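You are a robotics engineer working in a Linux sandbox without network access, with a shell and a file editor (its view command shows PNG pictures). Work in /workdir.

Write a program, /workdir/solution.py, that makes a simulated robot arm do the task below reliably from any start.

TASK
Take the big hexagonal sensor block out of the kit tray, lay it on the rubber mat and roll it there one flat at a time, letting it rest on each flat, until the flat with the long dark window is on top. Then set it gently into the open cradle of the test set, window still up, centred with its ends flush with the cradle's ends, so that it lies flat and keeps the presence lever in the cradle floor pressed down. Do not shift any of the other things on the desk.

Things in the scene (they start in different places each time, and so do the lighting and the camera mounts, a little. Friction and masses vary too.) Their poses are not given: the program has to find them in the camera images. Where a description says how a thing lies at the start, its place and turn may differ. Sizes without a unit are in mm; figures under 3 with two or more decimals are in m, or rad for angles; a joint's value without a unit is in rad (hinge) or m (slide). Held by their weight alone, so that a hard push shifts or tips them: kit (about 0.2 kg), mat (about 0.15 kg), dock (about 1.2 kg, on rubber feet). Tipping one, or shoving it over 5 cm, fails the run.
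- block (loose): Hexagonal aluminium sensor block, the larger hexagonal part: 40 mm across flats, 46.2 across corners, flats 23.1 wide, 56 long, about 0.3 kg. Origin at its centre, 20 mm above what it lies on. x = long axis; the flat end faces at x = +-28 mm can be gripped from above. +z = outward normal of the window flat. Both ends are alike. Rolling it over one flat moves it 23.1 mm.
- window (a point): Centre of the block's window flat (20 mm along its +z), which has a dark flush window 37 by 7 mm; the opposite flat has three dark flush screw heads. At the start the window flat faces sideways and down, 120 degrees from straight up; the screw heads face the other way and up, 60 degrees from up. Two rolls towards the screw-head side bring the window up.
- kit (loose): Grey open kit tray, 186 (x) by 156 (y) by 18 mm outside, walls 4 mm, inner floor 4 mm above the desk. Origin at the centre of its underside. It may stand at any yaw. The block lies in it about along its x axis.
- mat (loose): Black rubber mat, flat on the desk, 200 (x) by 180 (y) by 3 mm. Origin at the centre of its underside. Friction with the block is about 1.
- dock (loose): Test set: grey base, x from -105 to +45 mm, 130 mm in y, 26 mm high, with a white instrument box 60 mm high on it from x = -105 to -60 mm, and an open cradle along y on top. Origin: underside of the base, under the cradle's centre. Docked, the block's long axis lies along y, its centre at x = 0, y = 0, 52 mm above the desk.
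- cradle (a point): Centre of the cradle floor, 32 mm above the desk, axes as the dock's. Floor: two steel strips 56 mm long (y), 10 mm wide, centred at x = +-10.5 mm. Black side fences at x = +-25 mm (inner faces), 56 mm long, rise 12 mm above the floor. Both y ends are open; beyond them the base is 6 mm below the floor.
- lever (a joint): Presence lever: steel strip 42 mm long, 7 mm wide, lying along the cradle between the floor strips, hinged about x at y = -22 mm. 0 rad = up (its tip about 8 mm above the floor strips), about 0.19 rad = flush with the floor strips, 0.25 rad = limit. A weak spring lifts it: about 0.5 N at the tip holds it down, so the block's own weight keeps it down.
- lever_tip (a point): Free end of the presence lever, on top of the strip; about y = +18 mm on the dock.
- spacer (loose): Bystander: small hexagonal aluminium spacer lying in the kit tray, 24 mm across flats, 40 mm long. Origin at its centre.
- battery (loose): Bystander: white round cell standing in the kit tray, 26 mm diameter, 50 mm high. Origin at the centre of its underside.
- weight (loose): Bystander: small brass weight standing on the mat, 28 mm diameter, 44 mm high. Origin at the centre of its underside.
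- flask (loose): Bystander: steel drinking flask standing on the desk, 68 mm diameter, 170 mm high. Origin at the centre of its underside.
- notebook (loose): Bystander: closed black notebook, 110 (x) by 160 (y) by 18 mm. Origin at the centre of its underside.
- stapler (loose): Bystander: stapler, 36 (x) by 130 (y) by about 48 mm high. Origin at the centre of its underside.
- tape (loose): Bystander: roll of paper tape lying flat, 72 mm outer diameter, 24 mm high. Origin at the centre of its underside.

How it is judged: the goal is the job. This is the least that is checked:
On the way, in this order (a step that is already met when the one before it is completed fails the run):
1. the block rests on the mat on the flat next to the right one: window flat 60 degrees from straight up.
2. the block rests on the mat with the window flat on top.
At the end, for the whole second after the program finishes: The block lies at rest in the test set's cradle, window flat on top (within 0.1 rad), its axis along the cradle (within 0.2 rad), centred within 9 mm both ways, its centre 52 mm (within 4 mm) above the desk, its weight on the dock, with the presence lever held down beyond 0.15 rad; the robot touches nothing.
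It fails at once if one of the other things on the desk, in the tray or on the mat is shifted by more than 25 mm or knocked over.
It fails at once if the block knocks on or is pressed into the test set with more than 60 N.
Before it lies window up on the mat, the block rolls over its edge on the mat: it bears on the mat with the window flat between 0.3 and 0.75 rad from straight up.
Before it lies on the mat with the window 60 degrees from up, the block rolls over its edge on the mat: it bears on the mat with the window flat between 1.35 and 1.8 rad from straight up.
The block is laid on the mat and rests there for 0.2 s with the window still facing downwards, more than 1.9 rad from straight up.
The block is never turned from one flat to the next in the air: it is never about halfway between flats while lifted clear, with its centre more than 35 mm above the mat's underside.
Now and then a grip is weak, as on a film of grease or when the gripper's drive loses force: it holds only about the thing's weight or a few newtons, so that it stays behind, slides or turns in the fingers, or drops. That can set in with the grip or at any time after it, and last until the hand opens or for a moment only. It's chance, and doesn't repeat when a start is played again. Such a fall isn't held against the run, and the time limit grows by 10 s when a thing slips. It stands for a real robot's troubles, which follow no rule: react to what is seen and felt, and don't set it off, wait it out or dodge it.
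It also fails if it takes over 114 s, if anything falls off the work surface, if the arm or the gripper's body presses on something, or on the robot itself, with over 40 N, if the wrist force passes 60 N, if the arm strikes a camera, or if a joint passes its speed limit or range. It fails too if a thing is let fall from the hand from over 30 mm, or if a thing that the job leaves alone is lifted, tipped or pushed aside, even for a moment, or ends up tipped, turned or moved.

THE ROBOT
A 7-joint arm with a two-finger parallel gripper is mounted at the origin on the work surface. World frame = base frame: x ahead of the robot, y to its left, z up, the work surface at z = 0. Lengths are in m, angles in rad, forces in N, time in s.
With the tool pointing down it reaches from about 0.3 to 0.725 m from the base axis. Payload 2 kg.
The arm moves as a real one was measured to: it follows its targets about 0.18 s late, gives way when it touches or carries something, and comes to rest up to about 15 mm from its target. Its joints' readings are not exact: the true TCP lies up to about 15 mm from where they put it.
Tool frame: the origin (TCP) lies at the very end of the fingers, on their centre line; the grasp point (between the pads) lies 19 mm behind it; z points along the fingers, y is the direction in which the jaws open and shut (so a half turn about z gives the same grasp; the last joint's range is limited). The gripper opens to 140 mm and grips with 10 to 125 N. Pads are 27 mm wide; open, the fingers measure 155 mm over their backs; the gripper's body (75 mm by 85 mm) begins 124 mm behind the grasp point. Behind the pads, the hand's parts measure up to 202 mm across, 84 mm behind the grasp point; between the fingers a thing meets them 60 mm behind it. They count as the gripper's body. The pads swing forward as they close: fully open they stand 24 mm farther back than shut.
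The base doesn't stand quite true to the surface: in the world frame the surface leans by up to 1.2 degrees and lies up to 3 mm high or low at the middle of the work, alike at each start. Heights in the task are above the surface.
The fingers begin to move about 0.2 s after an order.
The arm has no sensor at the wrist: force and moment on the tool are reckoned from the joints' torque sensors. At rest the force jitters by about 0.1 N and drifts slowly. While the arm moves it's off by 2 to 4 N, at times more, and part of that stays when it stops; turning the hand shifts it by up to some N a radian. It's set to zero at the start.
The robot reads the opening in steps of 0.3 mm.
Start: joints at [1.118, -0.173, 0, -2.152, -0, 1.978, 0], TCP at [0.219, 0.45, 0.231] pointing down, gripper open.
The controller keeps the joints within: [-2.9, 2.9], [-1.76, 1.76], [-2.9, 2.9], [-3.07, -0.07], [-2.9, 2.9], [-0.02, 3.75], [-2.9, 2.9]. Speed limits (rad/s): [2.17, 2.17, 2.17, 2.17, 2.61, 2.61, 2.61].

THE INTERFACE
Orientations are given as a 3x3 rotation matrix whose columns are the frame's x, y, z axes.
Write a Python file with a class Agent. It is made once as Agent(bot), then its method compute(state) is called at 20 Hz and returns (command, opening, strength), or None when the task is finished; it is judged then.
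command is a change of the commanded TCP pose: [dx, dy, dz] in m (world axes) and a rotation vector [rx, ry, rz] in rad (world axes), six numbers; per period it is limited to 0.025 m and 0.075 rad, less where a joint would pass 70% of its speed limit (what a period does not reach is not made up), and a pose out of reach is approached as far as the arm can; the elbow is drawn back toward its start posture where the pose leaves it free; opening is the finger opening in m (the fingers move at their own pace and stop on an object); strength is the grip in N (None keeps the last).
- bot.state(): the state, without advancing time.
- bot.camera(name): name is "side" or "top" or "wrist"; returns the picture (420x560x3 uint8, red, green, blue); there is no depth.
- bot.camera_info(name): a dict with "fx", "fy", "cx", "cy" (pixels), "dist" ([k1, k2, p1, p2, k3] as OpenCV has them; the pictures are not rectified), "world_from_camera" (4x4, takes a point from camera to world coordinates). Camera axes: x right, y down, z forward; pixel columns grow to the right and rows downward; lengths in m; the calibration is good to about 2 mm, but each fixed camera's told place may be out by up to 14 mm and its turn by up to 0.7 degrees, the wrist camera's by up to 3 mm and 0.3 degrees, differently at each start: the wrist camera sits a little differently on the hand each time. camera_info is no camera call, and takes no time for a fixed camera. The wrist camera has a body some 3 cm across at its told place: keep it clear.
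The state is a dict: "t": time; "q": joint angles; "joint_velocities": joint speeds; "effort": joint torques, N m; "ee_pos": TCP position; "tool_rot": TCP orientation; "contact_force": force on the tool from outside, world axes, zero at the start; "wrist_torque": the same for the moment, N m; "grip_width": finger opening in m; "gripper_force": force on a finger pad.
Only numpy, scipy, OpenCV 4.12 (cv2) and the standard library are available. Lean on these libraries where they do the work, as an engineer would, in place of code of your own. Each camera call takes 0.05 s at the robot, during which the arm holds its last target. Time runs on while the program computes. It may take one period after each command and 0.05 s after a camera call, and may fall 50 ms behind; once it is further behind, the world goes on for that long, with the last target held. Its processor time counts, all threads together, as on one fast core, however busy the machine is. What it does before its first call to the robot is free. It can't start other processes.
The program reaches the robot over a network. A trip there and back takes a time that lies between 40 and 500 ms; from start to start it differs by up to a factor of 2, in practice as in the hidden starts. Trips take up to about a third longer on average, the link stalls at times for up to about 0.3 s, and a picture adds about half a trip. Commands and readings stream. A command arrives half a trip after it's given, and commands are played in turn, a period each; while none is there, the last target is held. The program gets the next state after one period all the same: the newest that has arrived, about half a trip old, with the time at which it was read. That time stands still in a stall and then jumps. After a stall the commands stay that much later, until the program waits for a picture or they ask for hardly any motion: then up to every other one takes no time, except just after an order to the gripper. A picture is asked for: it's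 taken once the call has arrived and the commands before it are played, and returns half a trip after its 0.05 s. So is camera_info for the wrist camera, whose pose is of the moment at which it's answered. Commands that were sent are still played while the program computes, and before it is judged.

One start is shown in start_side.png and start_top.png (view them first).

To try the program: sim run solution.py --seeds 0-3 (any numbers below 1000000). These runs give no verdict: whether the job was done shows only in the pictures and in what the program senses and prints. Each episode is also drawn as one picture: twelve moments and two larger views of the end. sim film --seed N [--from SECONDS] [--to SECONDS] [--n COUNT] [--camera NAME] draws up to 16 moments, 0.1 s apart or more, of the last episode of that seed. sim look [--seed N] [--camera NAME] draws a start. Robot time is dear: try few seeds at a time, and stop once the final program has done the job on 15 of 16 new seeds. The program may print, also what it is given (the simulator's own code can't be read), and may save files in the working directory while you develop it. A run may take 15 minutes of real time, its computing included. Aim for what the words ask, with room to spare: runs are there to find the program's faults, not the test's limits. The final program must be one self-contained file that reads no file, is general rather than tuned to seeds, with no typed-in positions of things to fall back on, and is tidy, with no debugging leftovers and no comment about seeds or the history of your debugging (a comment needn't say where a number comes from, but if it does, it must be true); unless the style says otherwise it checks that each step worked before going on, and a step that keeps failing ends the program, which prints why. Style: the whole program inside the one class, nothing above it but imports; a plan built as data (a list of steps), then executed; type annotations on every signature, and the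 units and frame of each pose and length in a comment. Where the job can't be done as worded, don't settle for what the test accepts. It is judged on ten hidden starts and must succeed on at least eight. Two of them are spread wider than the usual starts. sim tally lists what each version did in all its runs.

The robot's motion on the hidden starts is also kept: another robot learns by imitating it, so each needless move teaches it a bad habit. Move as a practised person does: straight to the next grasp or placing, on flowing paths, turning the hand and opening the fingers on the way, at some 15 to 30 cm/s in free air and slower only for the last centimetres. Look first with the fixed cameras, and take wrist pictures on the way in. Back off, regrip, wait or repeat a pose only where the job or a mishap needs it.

View /workdir/start_side.png

View /workdir/start_top.png

```bash
cd /workdir; ls -la; sim --help; sim run --help; sim look --help; sim film --help; nproc; python3 -V
```

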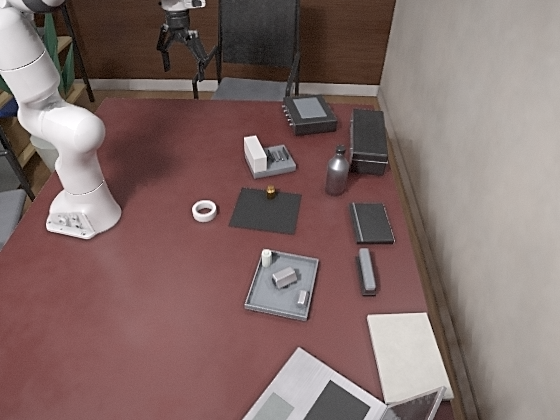

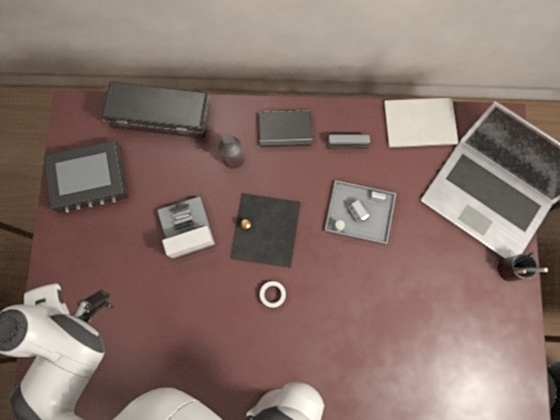

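```text
total 628
drwxr-xr-x  3 agent agent   4096 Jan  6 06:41 .
drwxr-xr-x 23 root  root    4096 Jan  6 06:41 ..
drwxr-xr-x  2 agent agent   4096 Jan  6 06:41 pics
-rw-r--r--  1 agent agent 322475 Jan  1  1970 start_side.png
-rw-r--r--  1 agent agent 306467 Jan  1  1970 start_top.png
usage: sim [-h] {run,look,film,tally} ...

positional arguments:
  {run,look,film,tally}

options:
  -h, --help            show this help message and exit
usage: sim run [-h] [--seeds SEEDS] [--film] program

positional arguments:
  program

options:
  -h, --help     show this help message and exit
  --seeds SEEDS
  --film
usage: sim look [-h] [--seed SEED] [--camera CAMERA]

options:
  -h, --help       show this help message and exit
  --seed SEED
  --camera CAMERA
usage: sim film [-h] [--seed SEED] [--from START] [--to STOP] [--n N]
                [--camera CAMERA]

options:
  -h, --help       show this help message and exit
  --seed SEED
  --from START
  --to STOP
  --n N
  --camera CAMERA
4
Python 3.13.15
```

```bash
cd /workdir; for s in 0 1 2 3; do sim look --seed $s; done; sim look --seed 0 --camera wrist; ls -la pics; sim tally
```

```text
picture: /workdir/pics/look_1.png
picture: /workdir/pics/look_2.png
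picture: /workdir/pics/look_3.png
picture: /workdir/pics/look_4.png
picture: /workdir/pics/look_5.png
total 1592
drwxr-xr-x 2 agent agent   4096 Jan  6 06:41 .
drwxr-xr-x 3 agent agent   4096 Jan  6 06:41 ..
-rw-r--r-- 1 agent agent 334085 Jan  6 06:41 look_1.png
-rw-r--r-- 1 agent agent 314876 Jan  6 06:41 look_2.png
-rw-r--r-- 1 agent agent 332002 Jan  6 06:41 look_3.png
-rw-r--r-- 1 agent agent 328336 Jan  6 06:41 look_4.png
-rw-r--r-- 1 agent agent 299419 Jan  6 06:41 look_5.png
no runs yet
```

```bash
cd /workdir; python3 -c "
import cv2,numpy as np
im=[cv2.imread(f'pics/look_{i}.png') for i in range(1,6)]
print([i.shape for i in im])
im.append(im[0]*0)
cv2.imwrite('m.png',np.vstack([np.hstack(im[:3]),np.hstack(im[3:])]))
"; pip list 2>/dev/null
```

View /workdir/m.png

```text
[(420, 560, 3), (420, 560, 3), (420, 560, 3), (420, 560, 3), (420, 560, 3)]
```

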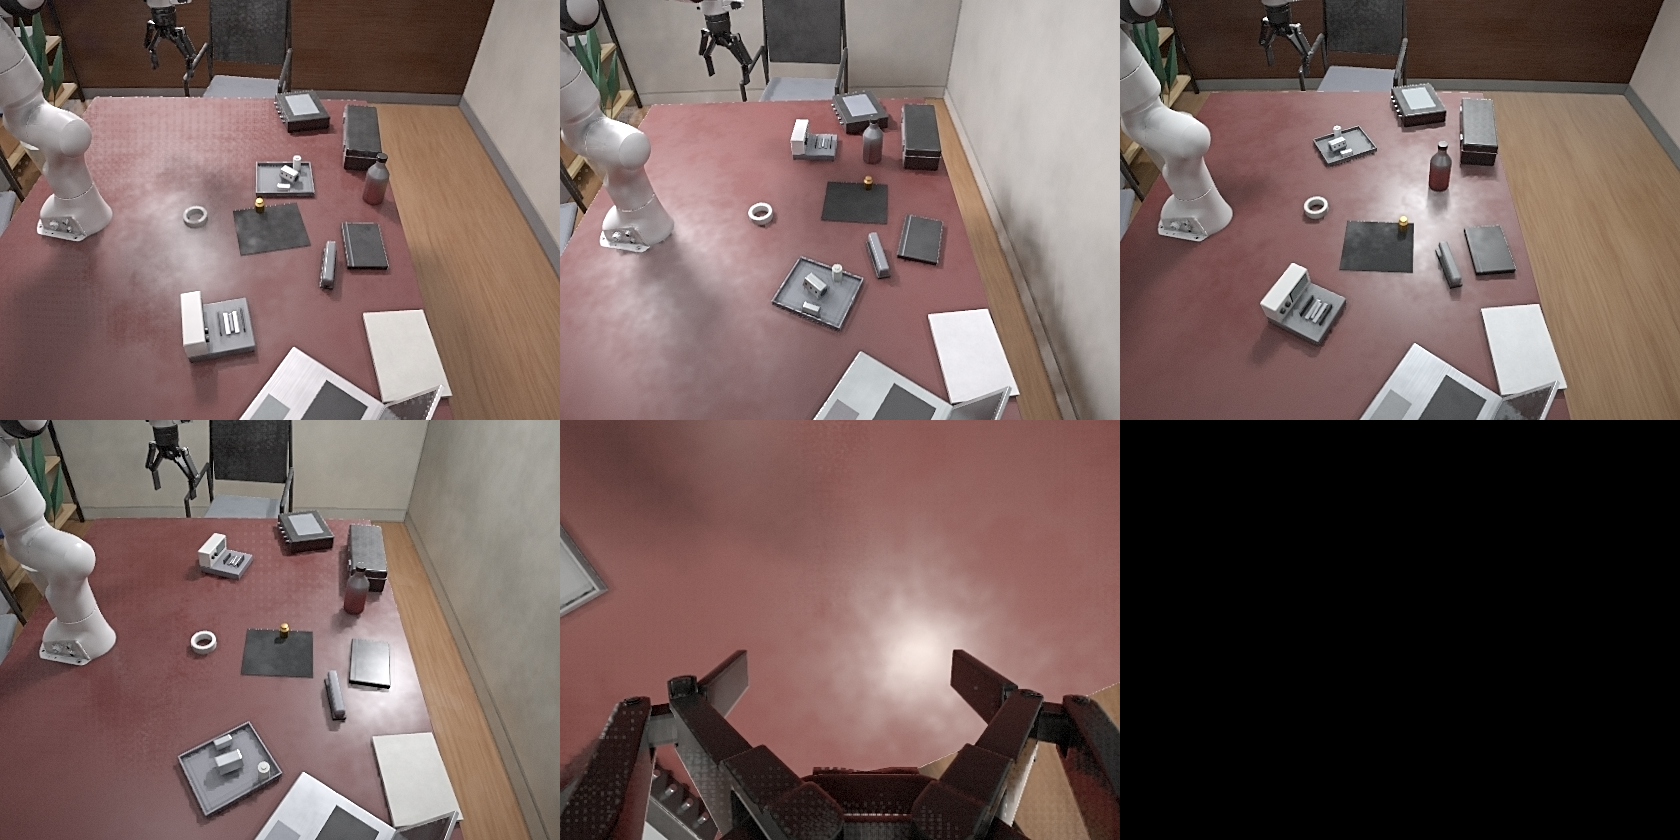

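```bash
cd /workdir; mkdir -p dev data; cat > dev/probe0.py <<'E'
import numpy as np, pickle, time, os
class Agent:
    def __init__(s,bot):
        s.bot=bot
    def compute(s,st):
        d={'st':st}
        for c in ['top','side','wrist']:
            t0=s.bot.state()['t']
            d[c]=s.bot.camera(c); t1=s.bot.state()['t']; d[c+'_i']=s.bot.camera_info(c)
            print(c,t0,t1,s.bot.state()['t'])
        n=len(os.listdir('/workdir/data'))
        pickle.dump(d,open(f'/workdir/data/s_{time.time():.3f}.pkl','wb'))
        np.set_printoptions(precision=4,suppress=True)
        if n==0: print(st);[print(d[c+'_i']) for c in ['top','side','wrist']]
        return None
E
time sim run dev/probe0.py --seeds 0-0; ls data pics
```

```text
seed 0: ran (2.35 s)
  peaks (forces smoothed over 0.04 s; joint_speed as a share of its limit): {'wrist_N': 0.03, 'joint_speed': 0.0}
  printed:
    top 0.0 0.2167 0.2167
    side 0.2167 0.525 0.525
    wrist 0.525 0.825 0.975
    {'t': 0.0, 'q': array([ 1.118 , -0.174 , -0.0001, -2.1507, -0.    ,  1.9782,  0.    ]), 'joint_velocities': array([-0.003 , -0.0016, -0.0026, -0.    ,  0.0013,  0.0046,  0.0004]), 'effort': array([  0.0459, -24.7583,  -0.0732,  23.7722,   0.6641,   2.5513,
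             0.1109]), 'ee_pos': array([0.219, 0.45 , 0.232]), 'tool_rot': array([[ 0.4376,  0.8992,  0.0007],
           [ 0.8992, -0.4376,  0.0014],
           [ 0.0016, -0.    , -1.    ]]), 'contact_force': array([0., 0., 0.]), 'wrist_torque': array([-0.0022, -0.0014, -0.0034]), 'gripper_force': 0.0, 'grip_width': 0.13992}
    {'fx': 515.2812201796703, 'fy': 515.2812201796703, 'cx': 282.7461338494674, 'cy': 205.4885217608908, 'dist': array([-0.026,  0.   ,  0.   ,  0.   ,  0.   ]), 'world_from_camera': array([[-0.0268, -0.9787,  0.2037,  0.2733],
           [-0.9995,  0.0228, -0.022 ,  0.0208],
           [ 0.0169, -0.2042, -0.9788,  1.499 ],
           [ 0.    ,  0.    ,  0.    ,  1.    ]])}
    {'fx': 397.27120838702194, 'fy': 397.27120838702194, 'cx': 276.4366051413393, 'cy': 211.10778680943034, 'dist': array([-0.0819,  0.    ,  0.    ,  0.    ,  0.    ]), 'world_from_camera': array([[ 0.9998,  0.0099, -0.0182,  0.5878],
           [ 0.0198, -0.712 ,  0.7019, -0.8054],
           [-0.006 , -0.7022, -0.712 ,  0.8648],
           [ 0.    ,  0.    ,  0.    ,  1.    ]])}
    {'fx': 300.84683303103924, 'fy': 300.84683303103924, 'cx': 279.15942810435575, 'cy': 208.70246593481147, 'dist': array([0.0229, 0.    , 0.    , 0.    , 0.    ]), 'world_from_camera': array([[-0.8991,  0.4285,  0.0897,  0.1952],
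           [ 0.4378,  0.8808,  0.1805,  0.3878],
           [-0.0016,  0.2015, -0.9795,  0.4551],
           [ 0.    ,  0.    ,  0.    ,  1.    ]])}
1 run
data:
s_1799217734.875.pkl

pics:
look_1.png
look_2.png
look_3.png
look_4.png
look_5.png

real	0m6.750s
user	0m0.027s
sys	0m0.011s
```

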